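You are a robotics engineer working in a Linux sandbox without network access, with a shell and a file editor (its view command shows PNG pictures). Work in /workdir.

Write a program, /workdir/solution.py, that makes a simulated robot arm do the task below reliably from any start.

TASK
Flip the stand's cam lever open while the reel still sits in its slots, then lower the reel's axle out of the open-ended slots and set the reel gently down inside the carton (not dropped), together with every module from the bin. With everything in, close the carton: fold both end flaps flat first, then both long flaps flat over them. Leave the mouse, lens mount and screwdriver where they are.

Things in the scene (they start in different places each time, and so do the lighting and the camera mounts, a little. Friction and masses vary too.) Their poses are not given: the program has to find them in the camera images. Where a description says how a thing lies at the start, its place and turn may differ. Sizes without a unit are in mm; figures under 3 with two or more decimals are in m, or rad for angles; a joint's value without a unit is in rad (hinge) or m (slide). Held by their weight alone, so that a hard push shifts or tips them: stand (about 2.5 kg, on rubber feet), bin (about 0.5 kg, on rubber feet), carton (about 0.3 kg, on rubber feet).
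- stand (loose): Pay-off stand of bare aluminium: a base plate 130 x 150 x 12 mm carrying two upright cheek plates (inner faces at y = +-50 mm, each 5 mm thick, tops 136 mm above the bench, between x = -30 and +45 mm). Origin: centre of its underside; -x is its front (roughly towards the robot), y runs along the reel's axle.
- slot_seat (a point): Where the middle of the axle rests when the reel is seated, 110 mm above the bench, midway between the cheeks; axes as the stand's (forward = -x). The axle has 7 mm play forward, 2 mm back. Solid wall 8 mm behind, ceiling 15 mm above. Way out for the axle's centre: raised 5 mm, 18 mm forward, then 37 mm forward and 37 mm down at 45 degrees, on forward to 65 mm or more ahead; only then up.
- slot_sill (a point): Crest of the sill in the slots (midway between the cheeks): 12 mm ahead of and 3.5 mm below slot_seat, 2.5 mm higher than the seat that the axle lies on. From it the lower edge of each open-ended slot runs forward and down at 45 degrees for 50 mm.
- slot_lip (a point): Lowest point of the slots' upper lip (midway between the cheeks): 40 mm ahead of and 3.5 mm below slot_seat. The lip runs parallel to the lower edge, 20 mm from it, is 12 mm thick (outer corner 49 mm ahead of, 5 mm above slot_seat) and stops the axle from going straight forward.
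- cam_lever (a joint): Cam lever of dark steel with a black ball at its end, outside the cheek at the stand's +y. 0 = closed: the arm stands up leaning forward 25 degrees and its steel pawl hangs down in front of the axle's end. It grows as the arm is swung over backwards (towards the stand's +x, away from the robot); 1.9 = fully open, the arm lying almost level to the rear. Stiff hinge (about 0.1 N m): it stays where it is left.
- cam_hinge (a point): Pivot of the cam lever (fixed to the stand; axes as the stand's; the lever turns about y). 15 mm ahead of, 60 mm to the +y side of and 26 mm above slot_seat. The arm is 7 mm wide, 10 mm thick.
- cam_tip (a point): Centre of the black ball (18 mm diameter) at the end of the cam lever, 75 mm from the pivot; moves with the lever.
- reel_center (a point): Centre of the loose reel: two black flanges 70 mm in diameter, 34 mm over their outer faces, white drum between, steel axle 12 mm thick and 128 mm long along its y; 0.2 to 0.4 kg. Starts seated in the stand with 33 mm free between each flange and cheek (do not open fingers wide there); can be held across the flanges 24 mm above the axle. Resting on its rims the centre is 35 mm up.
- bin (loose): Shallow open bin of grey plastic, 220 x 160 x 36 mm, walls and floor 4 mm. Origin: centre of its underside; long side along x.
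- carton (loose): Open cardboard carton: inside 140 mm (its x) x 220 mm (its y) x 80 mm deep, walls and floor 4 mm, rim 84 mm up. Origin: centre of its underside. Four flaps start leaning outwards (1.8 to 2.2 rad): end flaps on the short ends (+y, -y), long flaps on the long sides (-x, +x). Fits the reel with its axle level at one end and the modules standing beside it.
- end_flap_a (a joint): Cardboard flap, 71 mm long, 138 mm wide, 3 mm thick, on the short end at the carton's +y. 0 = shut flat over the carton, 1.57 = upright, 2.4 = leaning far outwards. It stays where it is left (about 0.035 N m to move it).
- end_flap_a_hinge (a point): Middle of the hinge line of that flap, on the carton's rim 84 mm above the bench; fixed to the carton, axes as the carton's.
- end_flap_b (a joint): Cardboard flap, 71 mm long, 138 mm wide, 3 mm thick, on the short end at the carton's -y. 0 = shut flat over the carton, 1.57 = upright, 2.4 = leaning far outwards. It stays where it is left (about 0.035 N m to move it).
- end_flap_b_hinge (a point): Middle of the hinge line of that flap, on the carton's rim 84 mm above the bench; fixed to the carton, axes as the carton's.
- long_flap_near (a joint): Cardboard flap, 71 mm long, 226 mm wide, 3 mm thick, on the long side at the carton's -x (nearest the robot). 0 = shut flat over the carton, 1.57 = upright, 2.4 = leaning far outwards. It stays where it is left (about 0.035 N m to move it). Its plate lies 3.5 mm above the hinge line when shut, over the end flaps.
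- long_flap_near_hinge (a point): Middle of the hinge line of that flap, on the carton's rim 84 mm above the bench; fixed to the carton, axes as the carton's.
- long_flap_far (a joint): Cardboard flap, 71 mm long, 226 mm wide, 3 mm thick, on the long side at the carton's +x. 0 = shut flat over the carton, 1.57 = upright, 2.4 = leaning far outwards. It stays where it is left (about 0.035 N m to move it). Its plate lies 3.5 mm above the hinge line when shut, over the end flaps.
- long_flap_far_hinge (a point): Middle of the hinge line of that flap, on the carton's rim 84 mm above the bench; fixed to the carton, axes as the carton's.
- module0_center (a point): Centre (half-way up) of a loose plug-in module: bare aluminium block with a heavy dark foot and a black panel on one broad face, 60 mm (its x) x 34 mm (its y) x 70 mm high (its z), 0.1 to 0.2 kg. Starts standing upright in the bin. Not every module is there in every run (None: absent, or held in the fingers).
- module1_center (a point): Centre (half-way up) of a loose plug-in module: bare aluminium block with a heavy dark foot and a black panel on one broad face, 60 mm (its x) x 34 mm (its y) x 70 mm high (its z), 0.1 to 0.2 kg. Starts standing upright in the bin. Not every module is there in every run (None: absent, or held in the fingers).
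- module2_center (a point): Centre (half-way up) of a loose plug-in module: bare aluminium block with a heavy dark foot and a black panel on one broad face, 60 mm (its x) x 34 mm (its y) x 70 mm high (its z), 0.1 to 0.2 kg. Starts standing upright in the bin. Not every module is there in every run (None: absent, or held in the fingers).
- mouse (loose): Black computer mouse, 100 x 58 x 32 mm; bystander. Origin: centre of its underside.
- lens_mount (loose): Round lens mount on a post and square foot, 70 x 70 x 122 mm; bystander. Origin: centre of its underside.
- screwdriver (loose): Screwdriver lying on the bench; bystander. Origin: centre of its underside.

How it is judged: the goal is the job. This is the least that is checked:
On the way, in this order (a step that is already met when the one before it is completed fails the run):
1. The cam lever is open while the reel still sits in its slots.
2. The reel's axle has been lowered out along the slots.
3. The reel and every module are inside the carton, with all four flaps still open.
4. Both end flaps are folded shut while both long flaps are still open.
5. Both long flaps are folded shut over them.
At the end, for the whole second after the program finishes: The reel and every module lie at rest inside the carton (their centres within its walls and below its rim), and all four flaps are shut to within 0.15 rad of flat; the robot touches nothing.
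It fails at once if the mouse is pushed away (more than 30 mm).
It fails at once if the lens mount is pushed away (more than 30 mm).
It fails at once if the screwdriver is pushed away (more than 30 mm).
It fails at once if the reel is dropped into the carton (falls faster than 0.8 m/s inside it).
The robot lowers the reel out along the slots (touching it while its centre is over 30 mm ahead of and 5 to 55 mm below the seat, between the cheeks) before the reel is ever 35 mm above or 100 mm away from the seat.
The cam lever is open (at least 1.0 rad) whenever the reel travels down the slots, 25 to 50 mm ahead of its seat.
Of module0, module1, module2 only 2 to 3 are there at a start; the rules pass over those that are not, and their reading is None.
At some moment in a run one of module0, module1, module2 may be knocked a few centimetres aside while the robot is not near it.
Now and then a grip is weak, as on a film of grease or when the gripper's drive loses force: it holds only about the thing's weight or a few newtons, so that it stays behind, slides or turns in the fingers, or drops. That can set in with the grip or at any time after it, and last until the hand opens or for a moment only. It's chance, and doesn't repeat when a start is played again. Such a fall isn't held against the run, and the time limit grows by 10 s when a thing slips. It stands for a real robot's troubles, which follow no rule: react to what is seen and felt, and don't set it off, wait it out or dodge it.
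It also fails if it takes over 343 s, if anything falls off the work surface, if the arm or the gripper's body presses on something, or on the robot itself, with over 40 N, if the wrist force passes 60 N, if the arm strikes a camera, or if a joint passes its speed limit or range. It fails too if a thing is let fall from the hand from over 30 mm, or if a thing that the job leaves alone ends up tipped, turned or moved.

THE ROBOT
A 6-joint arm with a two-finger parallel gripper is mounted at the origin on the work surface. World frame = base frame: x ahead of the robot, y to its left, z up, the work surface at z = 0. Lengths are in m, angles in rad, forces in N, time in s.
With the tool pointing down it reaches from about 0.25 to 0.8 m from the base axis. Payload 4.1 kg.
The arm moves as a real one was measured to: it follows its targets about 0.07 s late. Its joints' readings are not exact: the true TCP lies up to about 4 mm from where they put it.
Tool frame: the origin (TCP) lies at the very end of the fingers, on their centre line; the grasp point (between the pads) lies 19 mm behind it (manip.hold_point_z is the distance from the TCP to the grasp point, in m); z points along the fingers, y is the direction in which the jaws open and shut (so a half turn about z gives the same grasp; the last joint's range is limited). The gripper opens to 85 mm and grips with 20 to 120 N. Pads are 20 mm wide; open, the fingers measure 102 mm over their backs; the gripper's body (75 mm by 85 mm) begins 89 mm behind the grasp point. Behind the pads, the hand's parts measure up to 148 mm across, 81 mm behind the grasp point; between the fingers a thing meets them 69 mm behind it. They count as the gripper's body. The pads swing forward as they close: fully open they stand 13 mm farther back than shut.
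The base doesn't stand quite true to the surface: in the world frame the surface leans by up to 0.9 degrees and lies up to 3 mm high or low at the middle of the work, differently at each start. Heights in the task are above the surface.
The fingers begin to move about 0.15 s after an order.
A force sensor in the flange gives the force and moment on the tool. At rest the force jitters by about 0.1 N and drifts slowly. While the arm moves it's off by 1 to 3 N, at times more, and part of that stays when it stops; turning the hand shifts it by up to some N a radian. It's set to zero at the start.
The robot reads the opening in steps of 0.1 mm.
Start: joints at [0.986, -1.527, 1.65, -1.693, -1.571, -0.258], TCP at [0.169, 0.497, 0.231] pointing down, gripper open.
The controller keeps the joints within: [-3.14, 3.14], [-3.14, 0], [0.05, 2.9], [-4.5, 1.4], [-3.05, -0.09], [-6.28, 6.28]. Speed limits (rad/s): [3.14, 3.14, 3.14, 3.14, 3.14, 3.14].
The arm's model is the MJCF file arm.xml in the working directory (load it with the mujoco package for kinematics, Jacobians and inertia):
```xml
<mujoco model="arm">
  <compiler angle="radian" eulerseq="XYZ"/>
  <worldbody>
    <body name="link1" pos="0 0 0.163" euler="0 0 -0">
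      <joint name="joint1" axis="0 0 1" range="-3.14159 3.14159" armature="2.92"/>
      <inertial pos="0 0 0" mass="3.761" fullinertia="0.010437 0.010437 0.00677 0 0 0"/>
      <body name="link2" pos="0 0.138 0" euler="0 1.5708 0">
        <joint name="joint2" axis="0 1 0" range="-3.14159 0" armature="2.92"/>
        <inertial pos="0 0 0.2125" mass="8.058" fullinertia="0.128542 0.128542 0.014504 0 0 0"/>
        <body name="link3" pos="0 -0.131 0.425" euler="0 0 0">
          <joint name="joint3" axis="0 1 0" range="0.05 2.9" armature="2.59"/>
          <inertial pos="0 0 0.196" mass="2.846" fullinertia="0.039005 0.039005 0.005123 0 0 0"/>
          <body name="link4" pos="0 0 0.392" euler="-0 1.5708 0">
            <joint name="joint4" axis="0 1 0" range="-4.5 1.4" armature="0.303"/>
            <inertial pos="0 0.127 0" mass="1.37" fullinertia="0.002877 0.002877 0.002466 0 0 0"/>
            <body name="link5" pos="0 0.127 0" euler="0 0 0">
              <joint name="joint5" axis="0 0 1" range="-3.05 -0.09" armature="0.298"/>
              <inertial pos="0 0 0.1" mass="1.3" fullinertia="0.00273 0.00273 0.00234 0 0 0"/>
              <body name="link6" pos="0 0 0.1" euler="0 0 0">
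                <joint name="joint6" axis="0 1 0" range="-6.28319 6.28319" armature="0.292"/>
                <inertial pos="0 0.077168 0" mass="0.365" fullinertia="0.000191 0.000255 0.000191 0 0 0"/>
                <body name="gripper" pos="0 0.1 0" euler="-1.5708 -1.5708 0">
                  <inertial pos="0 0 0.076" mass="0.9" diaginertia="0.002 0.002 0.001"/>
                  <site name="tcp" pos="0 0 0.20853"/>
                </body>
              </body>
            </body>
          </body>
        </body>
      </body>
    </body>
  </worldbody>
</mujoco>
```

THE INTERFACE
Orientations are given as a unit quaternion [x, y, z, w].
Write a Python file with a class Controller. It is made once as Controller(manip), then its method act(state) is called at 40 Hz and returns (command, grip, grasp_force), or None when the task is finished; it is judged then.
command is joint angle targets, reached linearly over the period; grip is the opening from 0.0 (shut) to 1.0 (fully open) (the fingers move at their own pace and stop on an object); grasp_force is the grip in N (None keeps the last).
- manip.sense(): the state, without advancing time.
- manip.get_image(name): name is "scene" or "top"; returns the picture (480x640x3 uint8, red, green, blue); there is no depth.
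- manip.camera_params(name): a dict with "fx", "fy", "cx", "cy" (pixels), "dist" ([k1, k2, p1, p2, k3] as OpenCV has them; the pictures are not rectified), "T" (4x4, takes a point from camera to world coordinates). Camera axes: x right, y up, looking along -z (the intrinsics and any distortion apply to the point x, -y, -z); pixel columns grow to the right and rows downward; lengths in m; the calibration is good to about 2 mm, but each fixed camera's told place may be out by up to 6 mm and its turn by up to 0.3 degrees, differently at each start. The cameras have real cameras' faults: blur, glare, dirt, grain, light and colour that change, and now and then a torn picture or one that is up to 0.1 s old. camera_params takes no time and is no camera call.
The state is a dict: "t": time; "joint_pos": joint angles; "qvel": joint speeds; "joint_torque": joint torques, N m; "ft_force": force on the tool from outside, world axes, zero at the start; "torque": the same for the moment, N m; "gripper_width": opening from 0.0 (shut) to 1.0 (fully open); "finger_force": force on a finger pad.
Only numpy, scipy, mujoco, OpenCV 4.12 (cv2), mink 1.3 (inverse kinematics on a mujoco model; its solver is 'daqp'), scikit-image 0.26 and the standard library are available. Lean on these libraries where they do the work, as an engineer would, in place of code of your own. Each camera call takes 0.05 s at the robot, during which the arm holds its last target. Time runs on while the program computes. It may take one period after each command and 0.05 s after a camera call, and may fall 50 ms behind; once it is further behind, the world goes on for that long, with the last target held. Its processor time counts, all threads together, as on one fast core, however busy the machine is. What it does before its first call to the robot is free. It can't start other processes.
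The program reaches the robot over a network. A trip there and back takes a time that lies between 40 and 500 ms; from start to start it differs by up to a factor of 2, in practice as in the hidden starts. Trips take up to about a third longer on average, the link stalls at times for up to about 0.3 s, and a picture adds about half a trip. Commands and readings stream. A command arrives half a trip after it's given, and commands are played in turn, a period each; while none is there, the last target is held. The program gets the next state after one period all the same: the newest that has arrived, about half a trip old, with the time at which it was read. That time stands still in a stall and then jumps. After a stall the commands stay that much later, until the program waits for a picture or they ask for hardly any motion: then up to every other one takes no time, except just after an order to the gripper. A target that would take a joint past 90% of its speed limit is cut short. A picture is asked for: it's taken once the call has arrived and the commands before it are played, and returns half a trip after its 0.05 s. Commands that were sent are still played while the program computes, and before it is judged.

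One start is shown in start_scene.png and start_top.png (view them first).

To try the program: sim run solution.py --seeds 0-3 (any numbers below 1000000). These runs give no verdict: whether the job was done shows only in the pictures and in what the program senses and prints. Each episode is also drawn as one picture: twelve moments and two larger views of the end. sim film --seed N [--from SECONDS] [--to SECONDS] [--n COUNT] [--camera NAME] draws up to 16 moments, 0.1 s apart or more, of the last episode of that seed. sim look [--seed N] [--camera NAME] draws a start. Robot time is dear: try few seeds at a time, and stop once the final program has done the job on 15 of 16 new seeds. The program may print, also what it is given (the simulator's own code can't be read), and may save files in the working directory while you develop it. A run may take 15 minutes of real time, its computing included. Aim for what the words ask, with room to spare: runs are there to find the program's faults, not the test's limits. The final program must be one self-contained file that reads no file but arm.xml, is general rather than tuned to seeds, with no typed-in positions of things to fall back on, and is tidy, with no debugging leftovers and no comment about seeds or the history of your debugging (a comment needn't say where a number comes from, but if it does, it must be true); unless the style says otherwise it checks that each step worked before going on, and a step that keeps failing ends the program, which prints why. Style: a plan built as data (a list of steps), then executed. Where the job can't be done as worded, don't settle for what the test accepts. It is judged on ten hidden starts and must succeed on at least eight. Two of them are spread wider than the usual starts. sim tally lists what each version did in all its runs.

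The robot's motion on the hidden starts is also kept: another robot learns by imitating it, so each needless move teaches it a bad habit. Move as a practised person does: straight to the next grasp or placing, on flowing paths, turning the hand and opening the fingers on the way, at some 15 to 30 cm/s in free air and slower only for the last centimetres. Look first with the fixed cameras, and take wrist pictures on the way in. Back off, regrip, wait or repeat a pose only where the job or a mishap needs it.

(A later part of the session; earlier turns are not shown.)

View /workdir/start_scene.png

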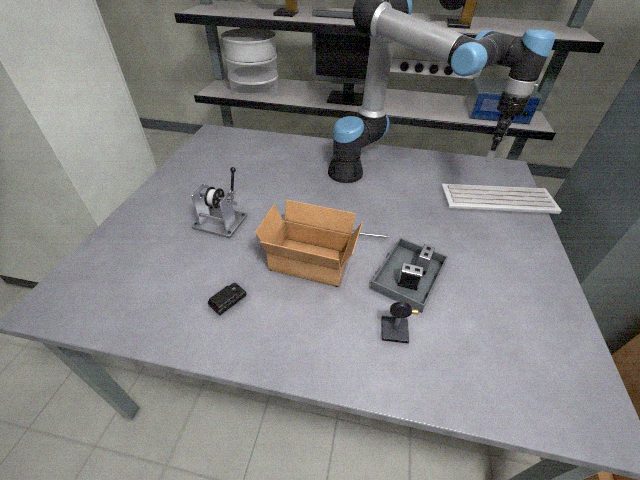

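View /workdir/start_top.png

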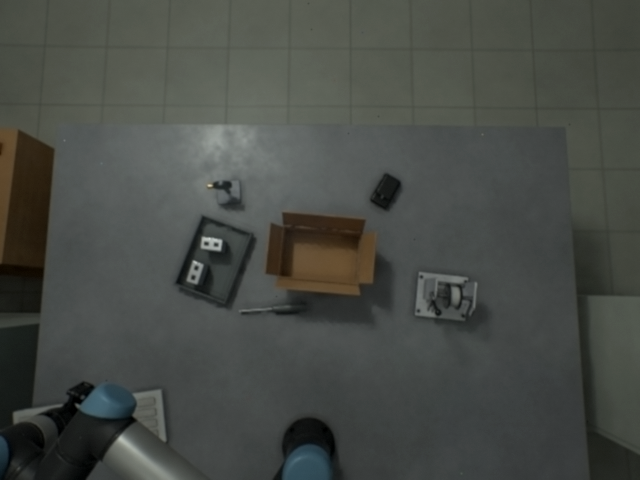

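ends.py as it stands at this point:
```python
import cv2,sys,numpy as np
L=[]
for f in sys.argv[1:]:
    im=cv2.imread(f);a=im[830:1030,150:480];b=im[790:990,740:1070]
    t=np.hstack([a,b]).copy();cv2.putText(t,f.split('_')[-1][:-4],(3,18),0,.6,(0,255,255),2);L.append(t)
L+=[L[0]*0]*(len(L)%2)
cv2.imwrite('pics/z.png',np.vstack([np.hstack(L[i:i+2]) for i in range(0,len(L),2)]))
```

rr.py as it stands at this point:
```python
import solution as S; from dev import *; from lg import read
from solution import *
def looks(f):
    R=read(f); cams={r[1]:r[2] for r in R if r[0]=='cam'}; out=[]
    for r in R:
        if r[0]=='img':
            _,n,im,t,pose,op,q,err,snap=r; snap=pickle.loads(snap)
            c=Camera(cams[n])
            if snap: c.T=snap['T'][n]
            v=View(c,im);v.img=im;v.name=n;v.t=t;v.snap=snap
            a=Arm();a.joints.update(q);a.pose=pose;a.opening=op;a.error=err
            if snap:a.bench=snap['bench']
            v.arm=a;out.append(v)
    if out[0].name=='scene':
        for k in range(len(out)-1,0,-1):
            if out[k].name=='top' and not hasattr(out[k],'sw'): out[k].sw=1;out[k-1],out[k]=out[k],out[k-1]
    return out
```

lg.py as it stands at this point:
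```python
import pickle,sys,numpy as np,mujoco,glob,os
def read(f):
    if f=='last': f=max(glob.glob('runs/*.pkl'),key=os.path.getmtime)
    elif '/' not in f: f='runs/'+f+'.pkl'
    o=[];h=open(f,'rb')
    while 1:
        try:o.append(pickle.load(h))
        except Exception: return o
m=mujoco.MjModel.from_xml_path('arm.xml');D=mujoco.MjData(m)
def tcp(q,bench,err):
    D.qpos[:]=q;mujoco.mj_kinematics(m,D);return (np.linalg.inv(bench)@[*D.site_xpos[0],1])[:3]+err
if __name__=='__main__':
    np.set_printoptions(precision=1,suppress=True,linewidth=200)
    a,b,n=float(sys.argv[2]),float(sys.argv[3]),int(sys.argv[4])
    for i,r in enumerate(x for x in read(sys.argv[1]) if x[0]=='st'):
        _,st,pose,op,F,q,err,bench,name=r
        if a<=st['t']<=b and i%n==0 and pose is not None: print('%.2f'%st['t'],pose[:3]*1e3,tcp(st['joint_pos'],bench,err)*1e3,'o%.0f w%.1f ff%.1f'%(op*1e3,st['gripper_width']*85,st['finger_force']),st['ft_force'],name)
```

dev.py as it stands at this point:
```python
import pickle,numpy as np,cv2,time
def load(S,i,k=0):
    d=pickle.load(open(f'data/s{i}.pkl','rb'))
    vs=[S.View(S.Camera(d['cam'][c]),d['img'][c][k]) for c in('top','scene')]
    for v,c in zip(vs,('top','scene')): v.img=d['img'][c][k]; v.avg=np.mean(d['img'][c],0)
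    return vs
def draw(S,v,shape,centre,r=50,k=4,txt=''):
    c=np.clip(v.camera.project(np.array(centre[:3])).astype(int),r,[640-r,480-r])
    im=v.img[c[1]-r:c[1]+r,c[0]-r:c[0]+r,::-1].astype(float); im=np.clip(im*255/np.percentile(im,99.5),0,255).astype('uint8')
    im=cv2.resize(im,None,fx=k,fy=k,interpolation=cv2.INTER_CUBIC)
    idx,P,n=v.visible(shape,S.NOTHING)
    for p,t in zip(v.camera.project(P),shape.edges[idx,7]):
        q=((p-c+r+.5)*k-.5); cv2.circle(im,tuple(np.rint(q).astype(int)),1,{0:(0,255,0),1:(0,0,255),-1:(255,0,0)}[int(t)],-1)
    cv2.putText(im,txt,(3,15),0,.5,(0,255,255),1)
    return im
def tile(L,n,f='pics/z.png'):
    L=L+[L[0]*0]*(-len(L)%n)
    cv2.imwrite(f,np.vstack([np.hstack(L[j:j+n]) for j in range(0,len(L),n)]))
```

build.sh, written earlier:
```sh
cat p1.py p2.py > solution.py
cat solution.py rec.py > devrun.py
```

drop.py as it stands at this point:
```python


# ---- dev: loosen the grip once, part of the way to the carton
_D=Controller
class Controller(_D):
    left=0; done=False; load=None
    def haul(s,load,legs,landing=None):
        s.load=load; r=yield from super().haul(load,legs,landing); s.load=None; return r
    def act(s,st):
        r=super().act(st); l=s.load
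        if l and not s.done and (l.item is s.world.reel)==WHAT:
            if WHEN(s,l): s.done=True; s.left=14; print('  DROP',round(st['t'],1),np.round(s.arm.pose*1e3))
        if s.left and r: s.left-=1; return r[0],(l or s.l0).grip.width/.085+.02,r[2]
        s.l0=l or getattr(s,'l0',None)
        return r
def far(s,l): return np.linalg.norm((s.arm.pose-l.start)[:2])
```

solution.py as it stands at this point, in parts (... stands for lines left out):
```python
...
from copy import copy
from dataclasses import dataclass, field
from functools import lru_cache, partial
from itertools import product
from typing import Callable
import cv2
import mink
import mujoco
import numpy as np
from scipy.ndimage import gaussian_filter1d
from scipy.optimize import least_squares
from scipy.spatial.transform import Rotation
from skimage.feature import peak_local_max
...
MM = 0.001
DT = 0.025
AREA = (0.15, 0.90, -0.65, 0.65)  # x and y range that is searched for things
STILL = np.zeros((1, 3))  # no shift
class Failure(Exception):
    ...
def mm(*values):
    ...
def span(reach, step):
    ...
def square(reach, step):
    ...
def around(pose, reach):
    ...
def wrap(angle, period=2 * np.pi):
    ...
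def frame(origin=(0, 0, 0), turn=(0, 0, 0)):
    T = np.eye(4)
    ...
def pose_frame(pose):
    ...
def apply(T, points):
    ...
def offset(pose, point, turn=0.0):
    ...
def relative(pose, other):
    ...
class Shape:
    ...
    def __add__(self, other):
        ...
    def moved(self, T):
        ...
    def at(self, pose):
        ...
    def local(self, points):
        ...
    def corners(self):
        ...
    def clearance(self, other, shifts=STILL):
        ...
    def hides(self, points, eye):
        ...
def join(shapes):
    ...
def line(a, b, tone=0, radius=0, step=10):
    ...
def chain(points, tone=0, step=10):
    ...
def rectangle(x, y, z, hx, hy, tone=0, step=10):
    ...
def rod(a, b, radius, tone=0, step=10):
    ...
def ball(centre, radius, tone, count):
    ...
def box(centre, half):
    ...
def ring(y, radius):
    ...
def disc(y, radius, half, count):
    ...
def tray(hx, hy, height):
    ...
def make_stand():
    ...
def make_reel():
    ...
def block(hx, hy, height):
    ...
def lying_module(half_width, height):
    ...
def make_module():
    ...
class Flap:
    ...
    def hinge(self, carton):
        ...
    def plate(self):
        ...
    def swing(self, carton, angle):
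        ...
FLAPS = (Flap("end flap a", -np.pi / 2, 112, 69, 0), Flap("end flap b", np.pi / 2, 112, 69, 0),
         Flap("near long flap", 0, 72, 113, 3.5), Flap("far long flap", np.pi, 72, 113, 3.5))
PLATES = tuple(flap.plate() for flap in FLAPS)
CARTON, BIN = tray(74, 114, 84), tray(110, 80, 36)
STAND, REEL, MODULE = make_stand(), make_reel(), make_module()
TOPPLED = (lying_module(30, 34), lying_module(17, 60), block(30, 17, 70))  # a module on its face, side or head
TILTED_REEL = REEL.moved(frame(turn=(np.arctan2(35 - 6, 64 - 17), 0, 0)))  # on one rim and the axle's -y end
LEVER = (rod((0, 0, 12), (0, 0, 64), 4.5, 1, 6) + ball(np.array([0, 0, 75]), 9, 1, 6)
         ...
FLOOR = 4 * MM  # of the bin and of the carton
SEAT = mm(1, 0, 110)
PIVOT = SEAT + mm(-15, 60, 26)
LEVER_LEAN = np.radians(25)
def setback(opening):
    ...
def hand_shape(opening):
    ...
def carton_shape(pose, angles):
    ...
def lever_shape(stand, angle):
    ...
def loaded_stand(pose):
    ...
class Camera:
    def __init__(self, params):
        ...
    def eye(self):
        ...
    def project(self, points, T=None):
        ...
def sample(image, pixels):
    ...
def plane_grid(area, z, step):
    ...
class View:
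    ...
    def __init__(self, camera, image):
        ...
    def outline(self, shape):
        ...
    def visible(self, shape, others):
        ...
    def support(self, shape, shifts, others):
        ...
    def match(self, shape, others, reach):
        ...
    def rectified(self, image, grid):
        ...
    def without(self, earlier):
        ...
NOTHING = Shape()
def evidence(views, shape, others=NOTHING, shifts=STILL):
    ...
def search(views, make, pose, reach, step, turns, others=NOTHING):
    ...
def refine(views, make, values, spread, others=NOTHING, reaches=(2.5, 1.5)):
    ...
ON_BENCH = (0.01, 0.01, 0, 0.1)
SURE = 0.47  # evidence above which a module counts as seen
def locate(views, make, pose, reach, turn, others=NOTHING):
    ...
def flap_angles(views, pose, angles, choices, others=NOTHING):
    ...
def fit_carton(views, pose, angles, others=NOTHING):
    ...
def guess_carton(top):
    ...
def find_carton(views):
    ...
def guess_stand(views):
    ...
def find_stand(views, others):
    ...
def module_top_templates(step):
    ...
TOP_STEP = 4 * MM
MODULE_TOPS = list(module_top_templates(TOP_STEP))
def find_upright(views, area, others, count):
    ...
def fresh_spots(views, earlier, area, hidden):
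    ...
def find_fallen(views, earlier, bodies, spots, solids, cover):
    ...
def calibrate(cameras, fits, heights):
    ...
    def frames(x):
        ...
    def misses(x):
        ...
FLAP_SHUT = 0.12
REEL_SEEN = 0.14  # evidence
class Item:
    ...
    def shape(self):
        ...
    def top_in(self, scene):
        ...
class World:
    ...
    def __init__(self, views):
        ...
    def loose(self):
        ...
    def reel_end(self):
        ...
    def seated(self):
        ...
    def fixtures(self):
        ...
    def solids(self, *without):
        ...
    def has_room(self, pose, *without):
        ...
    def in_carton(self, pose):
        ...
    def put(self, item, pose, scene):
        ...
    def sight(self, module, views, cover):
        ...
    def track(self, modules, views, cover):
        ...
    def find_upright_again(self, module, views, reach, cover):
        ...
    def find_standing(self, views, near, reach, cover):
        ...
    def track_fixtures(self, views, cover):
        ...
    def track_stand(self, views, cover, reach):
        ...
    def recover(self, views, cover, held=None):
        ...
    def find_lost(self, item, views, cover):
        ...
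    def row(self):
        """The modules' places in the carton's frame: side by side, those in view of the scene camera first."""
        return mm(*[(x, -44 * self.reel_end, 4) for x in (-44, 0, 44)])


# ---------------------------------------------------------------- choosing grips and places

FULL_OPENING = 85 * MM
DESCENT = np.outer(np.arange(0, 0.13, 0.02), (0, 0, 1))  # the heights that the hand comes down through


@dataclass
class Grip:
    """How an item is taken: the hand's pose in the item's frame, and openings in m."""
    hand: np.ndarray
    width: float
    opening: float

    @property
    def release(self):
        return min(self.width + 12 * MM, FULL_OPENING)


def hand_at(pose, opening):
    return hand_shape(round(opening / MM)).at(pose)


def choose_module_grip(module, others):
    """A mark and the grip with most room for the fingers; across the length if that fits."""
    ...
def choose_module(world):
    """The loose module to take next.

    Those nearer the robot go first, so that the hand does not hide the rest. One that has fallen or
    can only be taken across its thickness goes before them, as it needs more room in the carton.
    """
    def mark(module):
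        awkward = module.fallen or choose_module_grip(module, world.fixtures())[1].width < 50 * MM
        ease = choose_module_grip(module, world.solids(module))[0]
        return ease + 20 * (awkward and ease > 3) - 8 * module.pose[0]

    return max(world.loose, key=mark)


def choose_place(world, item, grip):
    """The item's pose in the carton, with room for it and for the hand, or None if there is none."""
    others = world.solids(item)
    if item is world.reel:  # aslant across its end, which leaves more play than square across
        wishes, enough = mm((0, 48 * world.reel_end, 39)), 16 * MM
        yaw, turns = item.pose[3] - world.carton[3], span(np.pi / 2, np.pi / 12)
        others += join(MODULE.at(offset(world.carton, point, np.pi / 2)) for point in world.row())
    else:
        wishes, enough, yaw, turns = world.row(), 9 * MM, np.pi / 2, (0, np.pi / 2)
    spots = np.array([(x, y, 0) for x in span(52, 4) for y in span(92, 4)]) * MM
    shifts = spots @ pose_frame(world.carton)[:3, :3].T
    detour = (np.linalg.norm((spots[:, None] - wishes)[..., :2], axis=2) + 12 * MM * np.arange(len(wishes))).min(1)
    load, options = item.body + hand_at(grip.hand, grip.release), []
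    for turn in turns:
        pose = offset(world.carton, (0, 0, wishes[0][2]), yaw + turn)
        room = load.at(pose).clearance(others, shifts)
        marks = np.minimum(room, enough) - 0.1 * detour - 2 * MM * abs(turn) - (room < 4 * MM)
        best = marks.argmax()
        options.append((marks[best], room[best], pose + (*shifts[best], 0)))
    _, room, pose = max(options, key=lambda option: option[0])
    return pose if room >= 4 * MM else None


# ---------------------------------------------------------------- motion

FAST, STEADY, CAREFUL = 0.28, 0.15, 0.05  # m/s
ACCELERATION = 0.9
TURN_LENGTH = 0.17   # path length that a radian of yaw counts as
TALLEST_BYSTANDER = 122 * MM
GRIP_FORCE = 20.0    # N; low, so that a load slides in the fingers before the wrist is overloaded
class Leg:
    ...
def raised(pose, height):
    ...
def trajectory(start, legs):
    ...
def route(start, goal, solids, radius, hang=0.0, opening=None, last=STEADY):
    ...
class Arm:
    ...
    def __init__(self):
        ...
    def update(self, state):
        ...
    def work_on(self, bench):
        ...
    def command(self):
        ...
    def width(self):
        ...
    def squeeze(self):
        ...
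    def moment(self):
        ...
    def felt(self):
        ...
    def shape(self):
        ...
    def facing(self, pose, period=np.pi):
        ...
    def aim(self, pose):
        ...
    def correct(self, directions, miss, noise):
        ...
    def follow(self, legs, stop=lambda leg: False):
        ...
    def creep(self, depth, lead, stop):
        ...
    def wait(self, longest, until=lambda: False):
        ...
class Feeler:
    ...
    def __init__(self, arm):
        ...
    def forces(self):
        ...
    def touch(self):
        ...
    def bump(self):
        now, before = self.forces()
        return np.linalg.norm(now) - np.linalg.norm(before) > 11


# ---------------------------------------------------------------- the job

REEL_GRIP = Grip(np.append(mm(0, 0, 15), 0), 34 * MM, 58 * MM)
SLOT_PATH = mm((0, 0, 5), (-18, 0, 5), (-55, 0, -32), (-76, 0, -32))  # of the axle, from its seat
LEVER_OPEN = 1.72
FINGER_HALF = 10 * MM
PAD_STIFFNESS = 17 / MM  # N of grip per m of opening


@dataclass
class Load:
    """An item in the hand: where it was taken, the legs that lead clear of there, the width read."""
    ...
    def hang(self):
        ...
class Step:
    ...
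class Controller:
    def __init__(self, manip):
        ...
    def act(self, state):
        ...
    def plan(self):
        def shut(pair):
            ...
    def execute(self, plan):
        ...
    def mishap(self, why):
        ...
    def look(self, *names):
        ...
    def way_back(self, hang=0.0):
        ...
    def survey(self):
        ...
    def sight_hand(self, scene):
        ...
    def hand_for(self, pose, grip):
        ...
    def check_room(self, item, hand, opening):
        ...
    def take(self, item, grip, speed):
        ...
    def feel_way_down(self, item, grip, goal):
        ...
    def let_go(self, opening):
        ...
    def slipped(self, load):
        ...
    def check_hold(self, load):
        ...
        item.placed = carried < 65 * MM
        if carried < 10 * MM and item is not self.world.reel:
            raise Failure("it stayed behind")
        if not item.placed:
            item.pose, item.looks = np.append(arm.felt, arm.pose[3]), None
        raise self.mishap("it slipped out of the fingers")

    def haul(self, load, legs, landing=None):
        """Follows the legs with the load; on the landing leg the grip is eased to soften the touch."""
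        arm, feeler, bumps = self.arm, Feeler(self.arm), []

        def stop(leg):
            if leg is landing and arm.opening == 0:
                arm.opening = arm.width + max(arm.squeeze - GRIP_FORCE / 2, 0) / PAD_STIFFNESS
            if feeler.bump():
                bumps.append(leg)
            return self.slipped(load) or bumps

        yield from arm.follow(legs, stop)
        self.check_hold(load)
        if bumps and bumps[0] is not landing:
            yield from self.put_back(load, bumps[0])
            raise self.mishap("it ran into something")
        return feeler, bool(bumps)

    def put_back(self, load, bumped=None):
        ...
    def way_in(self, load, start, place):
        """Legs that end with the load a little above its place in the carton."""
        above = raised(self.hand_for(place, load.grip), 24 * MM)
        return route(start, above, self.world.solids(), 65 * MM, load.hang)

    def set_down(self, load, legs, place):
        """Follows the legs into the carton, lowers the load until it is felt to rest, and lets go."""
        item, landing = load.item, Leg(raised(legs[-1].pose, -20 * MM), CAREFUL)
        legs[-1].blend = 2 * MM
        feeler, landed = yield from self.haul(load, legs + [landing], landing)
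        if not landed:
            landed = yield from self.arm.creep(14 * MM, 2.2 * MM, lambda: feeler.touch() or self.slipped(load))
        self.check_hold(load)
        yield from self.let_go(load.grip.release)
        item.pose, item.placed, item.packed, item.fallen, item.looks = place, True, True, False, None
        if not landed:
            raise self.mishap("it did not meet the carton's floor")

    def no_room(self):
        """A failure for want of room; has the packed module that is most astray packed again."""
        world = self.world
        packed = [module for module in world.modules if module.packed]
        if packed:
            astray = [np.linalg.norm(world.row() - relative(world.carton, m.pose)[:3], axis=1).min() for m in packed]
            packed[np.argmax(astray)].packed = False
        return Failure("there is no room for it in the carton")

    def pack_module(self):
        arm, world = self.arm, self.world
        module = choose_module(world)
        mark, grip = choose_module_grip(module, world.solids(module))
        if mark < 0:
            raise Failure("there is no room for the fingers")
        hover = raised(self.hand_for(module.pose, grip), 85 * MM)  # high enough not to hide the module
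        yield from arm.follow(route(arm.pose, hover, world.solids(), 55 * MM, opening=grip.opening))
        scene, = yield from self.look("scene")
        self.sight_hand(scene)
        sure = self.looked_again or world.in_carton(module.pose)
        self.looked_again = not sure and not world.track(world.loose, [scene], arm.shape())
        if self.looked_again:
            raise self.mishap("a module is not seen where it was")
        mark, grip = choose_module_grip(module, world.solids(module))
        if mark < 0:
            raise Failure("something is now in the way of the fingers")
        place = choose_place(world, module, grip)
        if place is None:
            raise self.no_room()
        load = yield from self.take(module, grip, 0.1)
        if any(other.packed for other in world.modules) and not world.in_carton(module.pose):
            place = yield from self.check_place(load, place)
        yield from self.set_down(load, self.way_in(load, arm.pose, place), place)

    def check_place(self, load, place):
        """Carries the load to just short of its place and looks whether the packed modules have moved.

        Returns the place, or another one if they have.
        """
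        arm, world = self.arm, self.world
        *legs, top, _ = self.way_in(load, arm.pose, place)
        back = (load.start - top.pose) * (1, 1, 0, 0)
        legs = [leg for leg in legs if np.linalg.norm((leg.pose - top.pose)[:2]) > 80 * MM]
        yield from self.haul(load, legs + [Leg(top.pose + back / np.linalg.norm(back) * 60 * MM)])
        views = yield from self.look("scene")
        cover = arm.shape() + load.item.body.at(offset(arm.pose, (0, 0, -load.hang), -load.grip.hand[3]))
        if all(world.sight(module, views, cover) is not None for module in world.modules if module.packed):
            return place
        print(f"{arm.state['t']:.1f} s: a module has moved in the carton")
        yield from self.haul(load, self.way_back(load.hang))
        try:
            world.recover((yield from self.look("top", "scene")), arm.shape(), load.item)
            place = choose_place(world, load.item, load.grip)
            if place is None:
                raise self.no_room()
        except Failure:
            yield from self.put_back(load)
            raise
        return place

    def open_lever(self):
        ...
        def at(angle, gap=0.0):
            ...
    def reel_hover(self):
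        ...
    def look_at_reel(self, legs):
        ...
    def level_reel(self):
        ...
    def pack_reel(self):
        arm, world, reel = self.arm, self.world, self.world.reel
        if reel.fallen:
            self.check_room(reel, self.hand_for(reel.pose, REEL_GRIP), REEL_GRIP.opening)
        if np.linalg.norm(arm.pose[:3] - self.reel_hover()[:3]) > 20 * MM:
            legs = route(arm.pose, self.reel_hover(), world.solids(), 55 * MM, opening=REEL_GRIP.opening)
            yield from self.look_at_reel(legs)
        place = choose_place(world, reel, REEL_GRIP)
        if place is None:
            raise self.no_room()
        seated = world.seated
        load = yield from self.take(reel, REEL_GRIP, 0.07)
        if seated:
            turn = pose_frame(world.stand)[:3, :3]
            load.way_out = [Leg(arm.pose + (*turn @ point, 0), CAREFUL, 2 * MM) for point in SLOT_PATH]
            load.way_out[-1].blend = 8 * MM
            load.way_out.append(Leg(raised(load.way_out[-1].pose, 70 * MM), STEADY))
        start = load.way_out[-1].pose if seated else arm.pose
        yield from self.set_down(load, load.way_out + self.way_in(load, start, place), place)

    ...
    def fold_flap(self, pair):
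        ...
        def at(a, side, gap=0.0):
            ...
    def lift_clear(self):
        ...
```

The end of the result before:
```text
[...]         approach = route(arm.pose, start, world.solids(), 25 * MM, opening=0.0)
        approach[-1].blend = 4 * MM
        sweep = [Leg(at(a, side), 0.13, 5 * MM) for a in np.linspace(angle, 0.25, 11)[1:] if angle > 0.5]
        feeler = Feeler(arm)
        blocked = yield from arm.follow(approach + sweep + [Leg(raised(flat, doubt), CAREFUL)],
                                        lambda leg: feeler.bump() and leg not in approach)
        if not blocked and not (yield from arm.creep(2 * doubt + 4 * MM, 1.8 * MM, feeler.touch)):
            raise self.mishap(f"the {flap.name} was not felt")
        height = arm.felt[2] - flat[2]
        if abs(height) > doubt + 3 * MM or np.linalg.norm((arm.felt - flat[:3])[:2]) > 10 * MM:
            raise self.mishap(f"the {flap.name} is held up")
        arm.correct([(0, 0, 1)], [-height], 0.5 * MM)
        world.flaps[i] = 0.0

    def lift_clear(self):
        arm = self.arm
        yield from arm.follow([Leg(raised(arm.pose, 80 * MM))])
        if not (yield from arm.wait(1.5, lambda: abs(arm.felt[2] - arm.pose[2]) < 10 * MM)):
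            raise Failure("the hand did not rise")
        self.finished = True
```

```bash
cd /workdir && md5sum solution.py; sim run solution.py --seeds 132-139 | tee b4.txt | grep -v "drawn\|printed"; python ends.py $(grep -o '/workdir/pics/.*png' b4.txt)
```

View /workdir/pics/z.png

```text
4fdcf913f3be085c9520ec5757ba22c0  solution.py
seed 132: ran (58.23 s, 1.84 s of it while the program computed)
  peaks (forces smoothed over 0.04 s; joint_speed as a share of its limit): {'wrist_N': 23.44, 'joint_speed': 0.46}
    Done: the carton is packed and shut.
seed 133: ran (65.22 s, 1.88 s of it while the program computed)
  peaks (forces smoothed over 0.04 s; joint_speed as a share of its limit): {'wrist_N': 20.66, 'joint_speed': 0.26}
    Done: the carton is packed and shut.
seed 134: ran (60.14 s, 1.98 s of it while the program computed)
  peaks (forces smoothed over 0.04 s; joint_speed as a share of its limit): {'wrist_N': 21.2, 'joint_speed': 0.52}
    23.8 s, pack the modules: it stayed behind
    Done: the carton is packed and shut.
seed 135: ran (56.19 s, 2.02 s of it while the program computed)
  peaks (forces smoothed over 0.04 s; joint_speed as a share of its limit): {'wrist_N': 20.46, 'joint_speed': 0.36}
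    Done: the carton is packed and shut.
seed 136: ran (59.02 s, 1.88 s of it while the program computed)
  peaks (forces smoothed over 0.04 s; joint_speed as a share of its limit): {'wrist_N': 25.0, 'joint_speed': 0.27}
    Done: the carton is packed and shut.
seed 137: ran (64.59 s, 3.09 s of it while the program computed)
  peaks (forces smoothed over 0.04 s; joint_speed as a share of its limit): {'wrist_N': 18.35, 'joint_speed': 0.33}
    30.3 s: a module has moved in the carton
    Done: the carton is packed and shut.
seed 138: ran (49.92 s, 2.73 s of it while the program computed)
  peaks (forces smoothed over 0.04 s; joint_speed as a share of its limit): {'wrist_N': 20.75, 'joint_speed': 0.36}
    Done: the carton is packed and shut.
seed 139: ran (62.01 s, 3.37 s of it while the program computed)
  peaks (forces smoothed over 0.04 s; joint_speed as a share of its limit): {'wrist_N': 16.95, 'joint_speed': 0.35}
    30.6 s: a module has moved in the carton
    40.7 s, pack the modules: there is no room for it in the carton
    50.7 s, pack the modules: there is no room for it in the carton
    52.2 s, pack the modules: there is no room for it in the carton
    53.9 s, pack the modules: there is no room for it in the carton
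    55.5 s, pack the modules: there is no room for it in the carton
    57.0 s, pack the modules: there is no room for it in the carton
    58.6 s, pack the modules: there is no room for it in the carton
    60.2 s, pack the modules: there is no room for it in the carton
    Stopped: could not pack the modules: there is no room for it in the carton.
8 run
```

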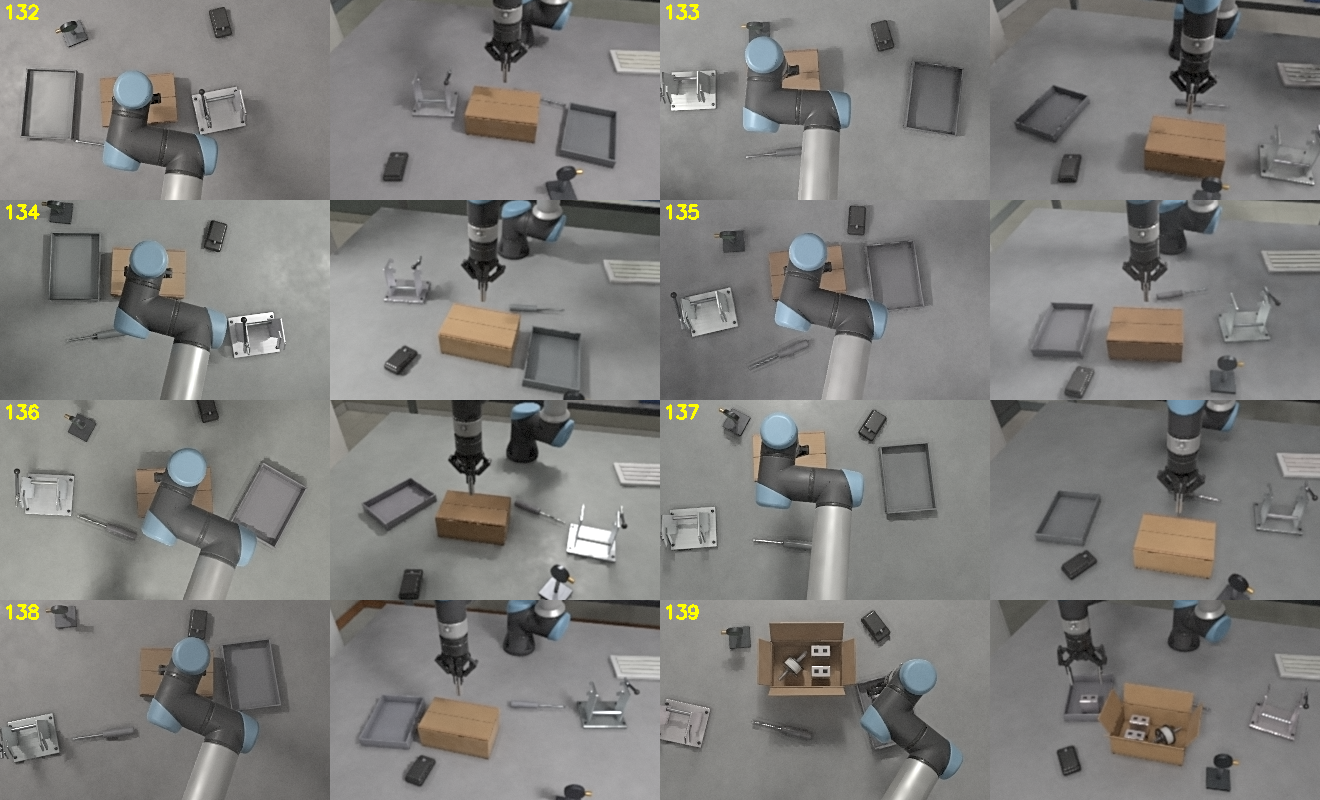

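```bash
cd /workdir && export OMP_NUM_THREADS=1 OPENBLAS_NUM_THREADS=1; sim run devrun.py --seeds 139 | tee b.txt | grep -v " miss "; cat > t39.py <<'E'
from rr import *
import sys
np.set_printoptions(precision=0,suppress=True,linewidth=250);u=[1e3,1e3,1e3,57.3]
for f in sys.argv[1:]:
  last=None
  for v in looks(f):
    s=v.snap
    if s:
        t=' '.join(str(relative(s['carton'],p)*u)+'P'*bool(k) for p,k in s['mods']+[(s['reel'],0)] if abs(relative(s['carton'],p)[1])<.11)
        if t!=last:print(f,v.t,t)
        last=t
E
python t39.py $(grep -o 'runs/[0-9]*' b.txt | cut -c6-) 834116270 834346048 963567397 2580779460 2793060190
```

```text
seed 139: stopped at 31.38 s: the force at the wrist passed 60 N (31.38 s, 1.18 s of it while the program computed)
  peaks (forces smoothed over 0.04 s; joint_speed as a share of its limit): {'wrist_N': 60.37, 'joint_speed': 0.35}
  printed:
    runs/6391832602
seed 139 drawn, picture: /workdir/pics/film_153_139.png
1 run
6391832602 5.275 
6391832602 17.6333 [ 0. 48. 39. 46.]
6391832602 25.8417 [-44. -44.   4.  90.]P [ 0. 48. 39. 46.]
834116270 5.3833 
834116270 16.675 [ -0.  48.  39. -60.]
834116270 25.325 [-44. -44.   4.  90.]P [ -0.  48.  39. -60.]
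834346048 5.8167 
834346048 16.9167 [ 0. 48. 39. 46.]
834346048 25.1 [-44. -44.   4.  90.]P [ 0. 48. 39. 46.]
834346048 37.8833 [  4. -44.   4.  90.]P [-40.   5.   4.  91.]P [ 9. 55. 39. 36.]
963567397 5.0 
963567397 16.7833 [  0.  48.  39. -49.]
963567397 25.95 [  0. -44.   4.  90.]P [  0.  48.  39. -49.]
963567397 36.05 [-44. -44.   4.  90.]P [  0. -44.   4.  90.]P [  0.  48.  39. -49.]
2580779460 7.2417 
2580779460 35.35 [  0. -48.  39. -48.]
2580779460 43.7167 [-44.  44.   4.  90.]P [  0. -48.  39. -48.]
2580779460 52.5 [ 0. 44.  4. 90.]P [-44.  44.   4.  90.]P [  0. -48.  39. -48.]
2793060190 5.3583 
2793060190 17.5667 [ 0. 48. 39. 49.]
2793060190 27.025 [-0. 50. 39. 48.]
2793060190 47.5917 [-32. -36.   4.  90.]P [-0. 50. 39. 48.]
```

```bash
cd /workdir && export OMP_NUM_THREADS=1 OPENBLAS_NUM_THREADS=1; python lg.py 6391832602 28.5 32 6; sim film --seed 139 --from 26 --to 31.4 --n 9; cat > t40.py <<'E'
from rr import *
import sys
V=[v for v in looks(sys.argv[1]) if v.snap and v.name=='scene'][-2:];s=V[-1].snap
L=[]
for v in V:
    print(v.t,[round(float(evidence([v],MODULE.at(p),carton_shape(s['carton'],s['flaps'])+v.arm.shape())[0]),2) for p,k in s['mods'] if k])
    L.append(draw(S,v,join(MODULE.at(p) for p,k in s['mods'] if k),s['carton']+[0,0,.07,0],r=60,k=6))
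tile(L,2)
E
python t40.py 6391832602
```

View /workdir/pics/z.png

View /workdir/pics/part_7_139.png

```text
28.62 [ 498.7 -250.2  194.3] [ 483.  -277.8  130.2] o0 w58.7 ff22.1 [ 3.3 -1.6 -4. ] pack_module/check_place/haul/follow
28.78 [ 517.6 -217.   207.4] [ 486.3 -272.4  172.5] o0 w58.7 ff22.1 [ 0.4 -3.4  0.2] pack_module/check_place/haul/follow
28.93 [ 535.9 -184.9  210.8] [ 498.6 -250.8  193.9] o0 w58.7 ff22.1 [ 2.6 -2.2 -1.5] pack_module/check_place/haul/follow
29.08 [ 556.7 -148.5  210.8] [ 518.2 -216.1  207.6] o0 w58.7 ff22.1 [ 3.3 -2.6 -0.6] pack_module/check_place/haul/follow
29.22 [ 574.8 -116.7  210.8] [ 534.5 -187.7  210.8] o0 w58.7 ff22.1 [ 3.8  0.6 -2.8] pack_module/check_place/haul/follow
29.38 [ 583.5 -101.5  210.8] [ 555.2 -151.2  210.7] o0 w58.7 ff22.1 [ 1.9 -0.4 -1. ] pack_module/check_place/haul/follow
29.52 [ 584.4 -100.   210.8] [ 573.6 -118.8  210.7] o0 w58.7 ff22.1 [ 2.5 -1.4 -1.5] pack_module/check_place/look/wait
30.03 [585.1 -98.7 210.8] [ 584.3 -100.   210.7] o0 w58.7 ff22.1 [ 2.9 -1.7 -1.9] pack_module/set_down/haul/follow
30.18 [593.4 -84.1 210.6] [ 584.3 -100.   210.7] o0 w58.7 ff22.1 [ 2.8 -1.4 -1.9] pack_module/set_down/haul/follow
30.32 [607.4 -59.6 201.2] [585.  -98.7 210.7] o0 w58.7 ff22.1 [ 2.  -1.7 -1.8] pack_module/set_down/haul/follow
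30.48 [613.1 -49.6 182. ] [592.6 -85.6 210.5] o0 w58.7 ff22.1 [ 1.5 -2.1 -1.4] pack_module/set_down/haul/follow
30.63 [614.1 -47.9 159.7] [606.5 -61.5 202.3] o0 w58.7 ff22.1 [ 3.3 -0.8 -0.8] pack_module/set_down/haul/follow
30.76 [614.1 -47.9 137.2] [612.2 -51.  187. ] o0 w58.7 ff22.1 [ 3.  -0.2 -1.2] pack_module/set_down/haul/follow
30.94 [614.1 -47.9 114.7] [614.  -47.8 159.9] o0 w58.7 ff22.1 [ 2.7 -0.7 -0.9] pack_module/set_down/haul/follow
31.09 [614.1 -47.9  92.2] [614.  -47.8 137.4] o0 w58.7 ff22.1 [ 3.5 -0.6 -2. ] pack_module/set_down/haul/follow
31.23 [614.1 -47.9  71.8] [614.  -47.8 116.2] o0 w58.7 ff22.1 [ 3.5 -0.9 -1.5] pack_module/set_down/haul/follow
picture: /workdir/pics/part_7_139.png
25.8417 [0.51]
29.5833 [0.4]
```

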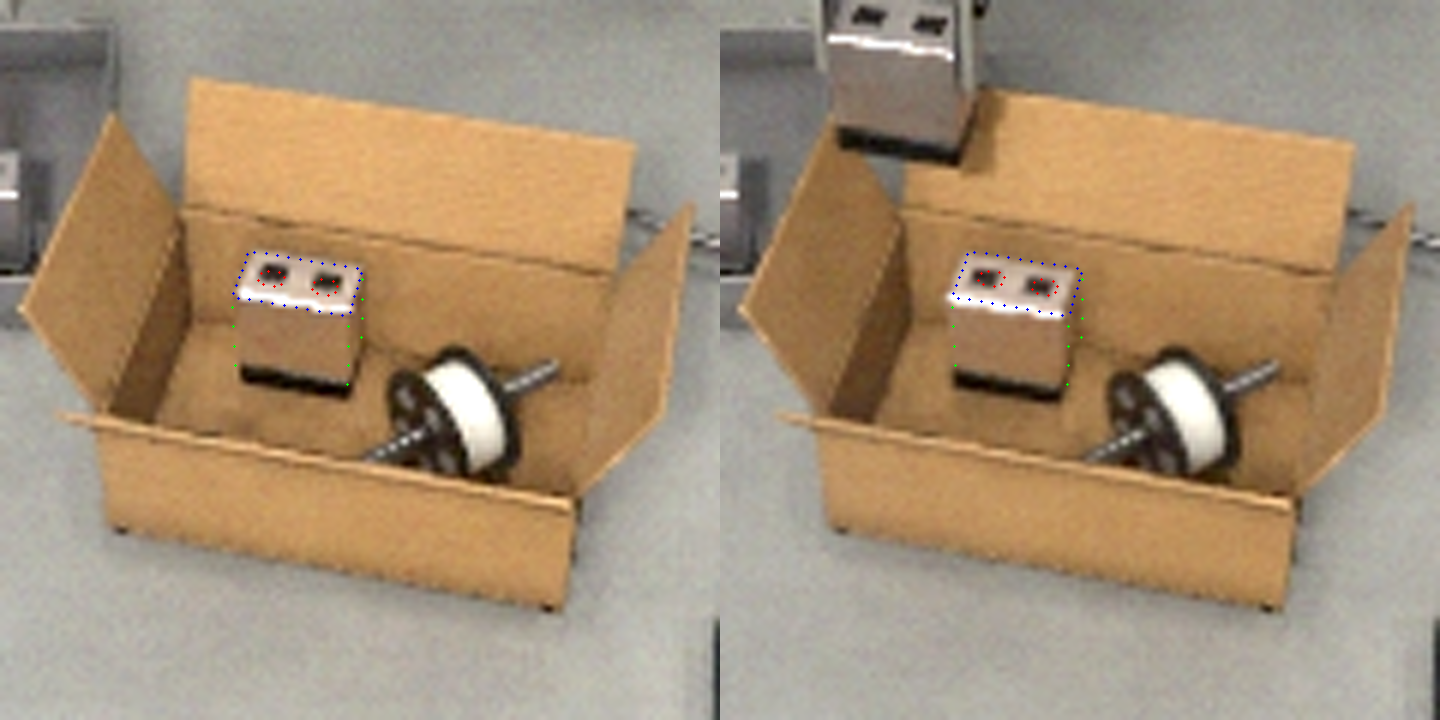

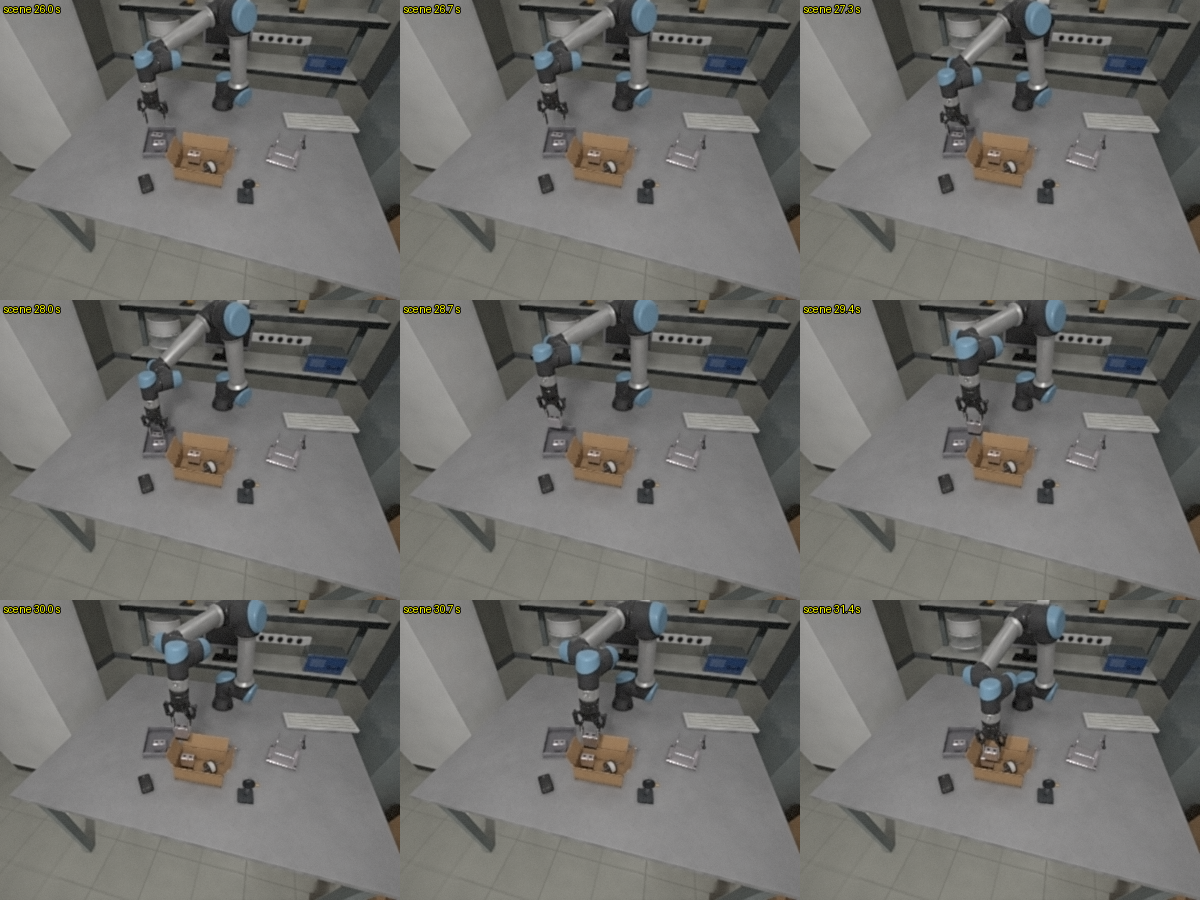

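```bash
cd /workdir && export OMP_NUM_THREADS=1 OPENBLAS_NUM_THREADS=1; cp p2.py p2_old.py; python - <<'E'
s=open('p2.py').read()
def rep(a,b):
    global s
    assert s.count(a)==1,(s.count(a),a); s=s.replace(a,b)
a=s.index('def choose_place');b=s.index('# ---------------------------------------------------------------- motion')
s=s[:a]+'''def free_places(world, load, others, wishes, yaw, turns, enough):
    """Poses in the carton where the load fits, the roomiest and nearest to the wished points first."""
    spots = np.array([(x, y, 0) for x in span(52, 4) for y in span(92, 4)]) * MM
    shifts = spots @ pose_frame(world.carton)[:3, :3].T
    detour = (np.linalg.norm((spots[:, None] - wishes)[..., :2], axis=2) + 12 * MM * np.arange(len(wishes))).min(1)
    options = []
    for turn in turns:
        pose = offset(world.carton, (0, 0, wishes[0][2]), yaw + turn)
        room = load.at(pose).clearance(others, shifts)
        marks = np.minimum(room, enough) - 0.1 * detour - 2 * MM * abs(turn)
        options += [(marks[k], pose + (*shifts[k], 0)) for k in np.flatnonzero(room >= LEAST_ROOM)]
    return [pose for _, pose in sorted(options, key=lambda option: -option[0])]


def module_places(world, module, grip, others):
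    load = module.body + hand_at(grip.hand, grip.release)
    return free_places(world, load, others, world.row(), np.pi / 2, (0, np.pi / 2), 9 * MM)


def choose_module_place(world, module, grip):
    """The module's pose in the carton or None, and whether that leaves room for the next module."""
    others = world.solids(module)
    places = module_places(world, module, grip, others)
    rest = [other for other in world.loose if other is not module]
    if not places or not rest:
        return next(iter(places), None), bool(places)
    next_grip, tried = choose_module_grip(rest[0], world.fixtures())[1], []
    for place in places:
        if len(tried) < 15 and all(np.linalg.norm(place - other) > 10 * MM for other in tried):
            tried.append(place)
            if module_places(world, rest[0], next_grip, world.solids(module, rest[0]) + module.body.at(place)):
                return place, True
    return places[0], False


def choose_reel_place(world):
    """The reel's pose or None: aslant across its end of the carton, which leaves more play than square."""
    reel = world.reel
    others = world.solids(reel) + join(MODULE.at(offset(world.carton, point, np.pi / 2)) for point in world.row())
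    places = free_places(world, REEL + hand_at(REEL_GRIP.hand, REEL_GRIP.release), others,
                         mm((0, 48 * world.reel_end, 39)), reel.pose[3] - world.carton[3],
                         span(np.pi / 2, np.pi / 12), 16 * MM)
    return next(iter(places), None)


def choose_module_to_shift(world):
    """The packed module that is best set down anew to make room, or None if none can be gripped."""
    options = []
    for module in world.modules:
        mark, grip = choose_module_grip(module, world.solids(module))
        if module.packed and mark >= 0:
            place, helps = choose_module_place(world, module, grip)
            if place is not None:
                options.append((helps + np.linalg.norm((place - module.pose)[:2]), module))
    return max(options, key=lambda option: option[0], default=(0, None))[1]


'''+s[b:]
rep('''REEL_GRIP = Grip(np.append(mm(0, 0, 15), 0), 34 * MM, 58 * MM)
''','')
rep('''def hand_at(''','''REEL_GRIP = Grip(np.append(mm(0, 0, 15), 0), 34 * MM, 58 * MM)


def hand_at(''')
rep('''FULL_OPENING = 85 * MM
''','''FULL_OPENING = 85 * MM
LEAST_ROOM = 4 * MM  # round a thing and the fingers in the carton
''')
rep('''        return ease + 20 * (awkward and ease > 3) - 8 * module.pose[0]''','''        return ease + 20 * (awkward and ease > 3) + 50 * world.in_carton(module.pose) - 8 * module.pose[0]''')
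rep('''as it needs more room in the carton.
''','''as it needs more room in the carton.
    First of all comes one that is to be shifted within the carton.
''')
a=s.index('    def no_room');b=s.index('    def pack_module')
s=s[:a]+'''    def place_for(self, module, grip):
        """The module's pose in the carton. For want of room, fails and has a packed module shifted."""
        place, _ = choose_module_place(self.world, module, grip)
        if place is None:
            in_the_way = choose_module_to_shift(self.world)
            if in_the_way is not None:
                in_the_way.packed = False
            raise Failure("there is no room for it in the carton")
        return place

'''+s[b:]
rep('''        place = choose_place(world, module, grip)
        if place is None:
            raise self.no_room()
''','''        place = self.place_for(module, grip)
''')
rep('''            place = choose_place(world, load.item, load.grip)
            if place is None:
                raise self.no_room()
''','''            return self.place_for(load.item, load.grip)
''')
rep('''            raise
        return place
''','''            raise
''')
rep('''        place = choose_place(world, reel, REEL_GRIP)
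        if place is None:
            raise self.no_room()
''','''        place = choose_reel_place(world)
        if place is None:
            raise Failure("there is no room for it in the carton")
''')
# eased descent
rep('''    def haul(self, load, legs, landing=None):
        """Follows the legs with the load; on the landing leg the grip is eased to soften the touch."""
        arm, feeler, bumps = self.arm, Feeler(self.arm), []

        def stop(leg):
            if leg is landing and arm.opening == 0:
''','''    def haul(self, load, legs, eased=()):
        """Follows the legs with the load.

        On the eased legs, the last of which lands it, the load is held so lightly that it slides in
        the fingers if it meets something.
        """
        arm, feeler, bumps = self.arm, Feeler(self.arm), []

        def stop(leg):
            if leg in eased and arm.opening == 0:
''')
rep('''        if bumps and bumps[0] is not landing:
''','''        if bumps and bumps[0] not in eased[-1:]:
            arm.opening = 0.0
''')
rep('''        feeler, landed = yield from self.haul(load, legs + [landing], landing)
''','''        eased = [landing] if item is self.world.reel else [legs[-1], landing]
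        feeler, landed = yield from self.haul(load, legs + [landing], eased)
''')
rep('''        return route(start, above, self.world.solids(), 65 * MM, load.hang)''','''        return route(start, above, self.world.solids(), 65 * MM, load.hang, last=0.12)''')
open('p2.py','w').write(s)
E
sh build.sh; sed -i 's/def haul(s,load,legs,landing=None)/def haul(s,load,legs,landing=())/' drop.py
cat > t41.py <<'E'
import solution as S; from dev import *; from solution import *
import sys,copy as cp,collections
np.set_printoptions(precision=0,suppress=True,linewidth=200);u=[1e3,1e3,1e3,57.3]
rng=np.random.default_rng(1);W=[World(load(S,i)) for i in (0,4)];C=collections.Counter();T=[]
for k in range(int(sys.argv[1])):
    w=cp.copy(W[k%2]);w.modules=[cp.copy(m) for m in w.modules];w.reel=cp.copy(w.reel)
    w.reel.pose=choose_reel_place(w);w.reel.packed=True
    c=Controller.__new__(Controller);c.world=w
    when=rng.integers(1,3);fails=moves=0;knocked=False;rooms=[]
    while w.loose and fails<8:
        if moves==when and not knocked:
            knocked=True;P=[m for m in w.modules if m.packed];m=P[rng.integers(len(P))];a=rng.uniform(0,7);d=np.array([np.cos(a),np.sin(a),0,rng.normal(0,2)])*.002
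            for j in range(rng.integers(12,32)):
                for e in (d,d*[1,0,0,0],d*[0,1,0,0]):
                    if MODULE.at(m.pose+e).clearance(w.solids(m))[0]>0: m.pose=m.pose+e;break
            st=[relative(w.carton,x.pose)*u for x in P]
        t=time.process_time()
        m=choose_module(w);mark,g=choose_module_grip(m,w.solids(m))
        try:
            if mark<0: raise Failure('fingers')
            p=c.place_for(m,g)
        except Failure as e: fails+=1;T.append(time.process_time()-t);continue
        T.append(time.process_time()-t)
        m.pose=p;m.packed=True;moves+=1;rooms.append((m.body+hand_at(g.hand,g.release)).at(p).clearance(w.solids(m))[0]*1e3)
    C[(int(when),moves,fails,min(rooms)>6.5)]+=1
    if w.loose:print('FAIL',st,[relative(w.carton,x.pose)*u for x in w.modules if w.in_carton(x.pose)])
print(sorted(C.items()),np.percentile(T,[50,90,100])*1e3)
E
python t41.py 120
```

```text
[((1, 3, 0, np.False_), 38), ((1, 3, 0, np.True_), 22), ((1, 4, 1, np.False_), 2), ((1, 4, 1, np.True_), 3), ((2, 3, 0, np.False_), 6), ((2, 3, 0, np.True_), 44), ((2, 4, 1, np.False_), 2), ((2, 4, 1, np.True_), 2), ((2, 5, 2, np.True_), 1)] [ 137.  242. 1398.]
```

```bash
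cd /workdir && export OMP_NUM_THREADS=1 OPENBLAS_NUM_THREADS=1; sed -i 's/^LEAST_ROOM = 4 \* MM/LEAST_ROOM = 6.5 * MM/' p2.py; sh build.sh; python t41.py 160
```

```text
FAIL [array([ 40., -66.,   4.,  82.])] [array([-44., -44.,   4.,  90.]), array([ 40., -66.,   4.,  82.])]
FAIL [array([-5., 78.,  4., 85.])] [array([-5., 78.,  4., 85.]), array([44., 44.,  4., 90.])]
FAIL [array([38., 66.,  4., 85.]), array([-44.,  44.,   4.,  90.])] [array([38., 66.,  4., 85.]), array([-44.,  44.,   4.,  90.])]
FAIL [array([46., 60.,  4., 76.])] [array([46., 60.,  4., 76.]), array([-44.,  44.,   4.,  90.])]
[((1, 3, 0, np.True_), 53), ((1, 4, 1, np.True_), 11), ((1, 5, 2, np.True_), 21), ((1, 9, 8, np.True_), 3), ((2, 3, 0, np.True_), 60), ((2, 4, 1, np.True_), 10), ((2, 5, 2, np.True_), 1), ((2, 9, 8, np.True_), 1)] [ 154.  648. 1863.]
```

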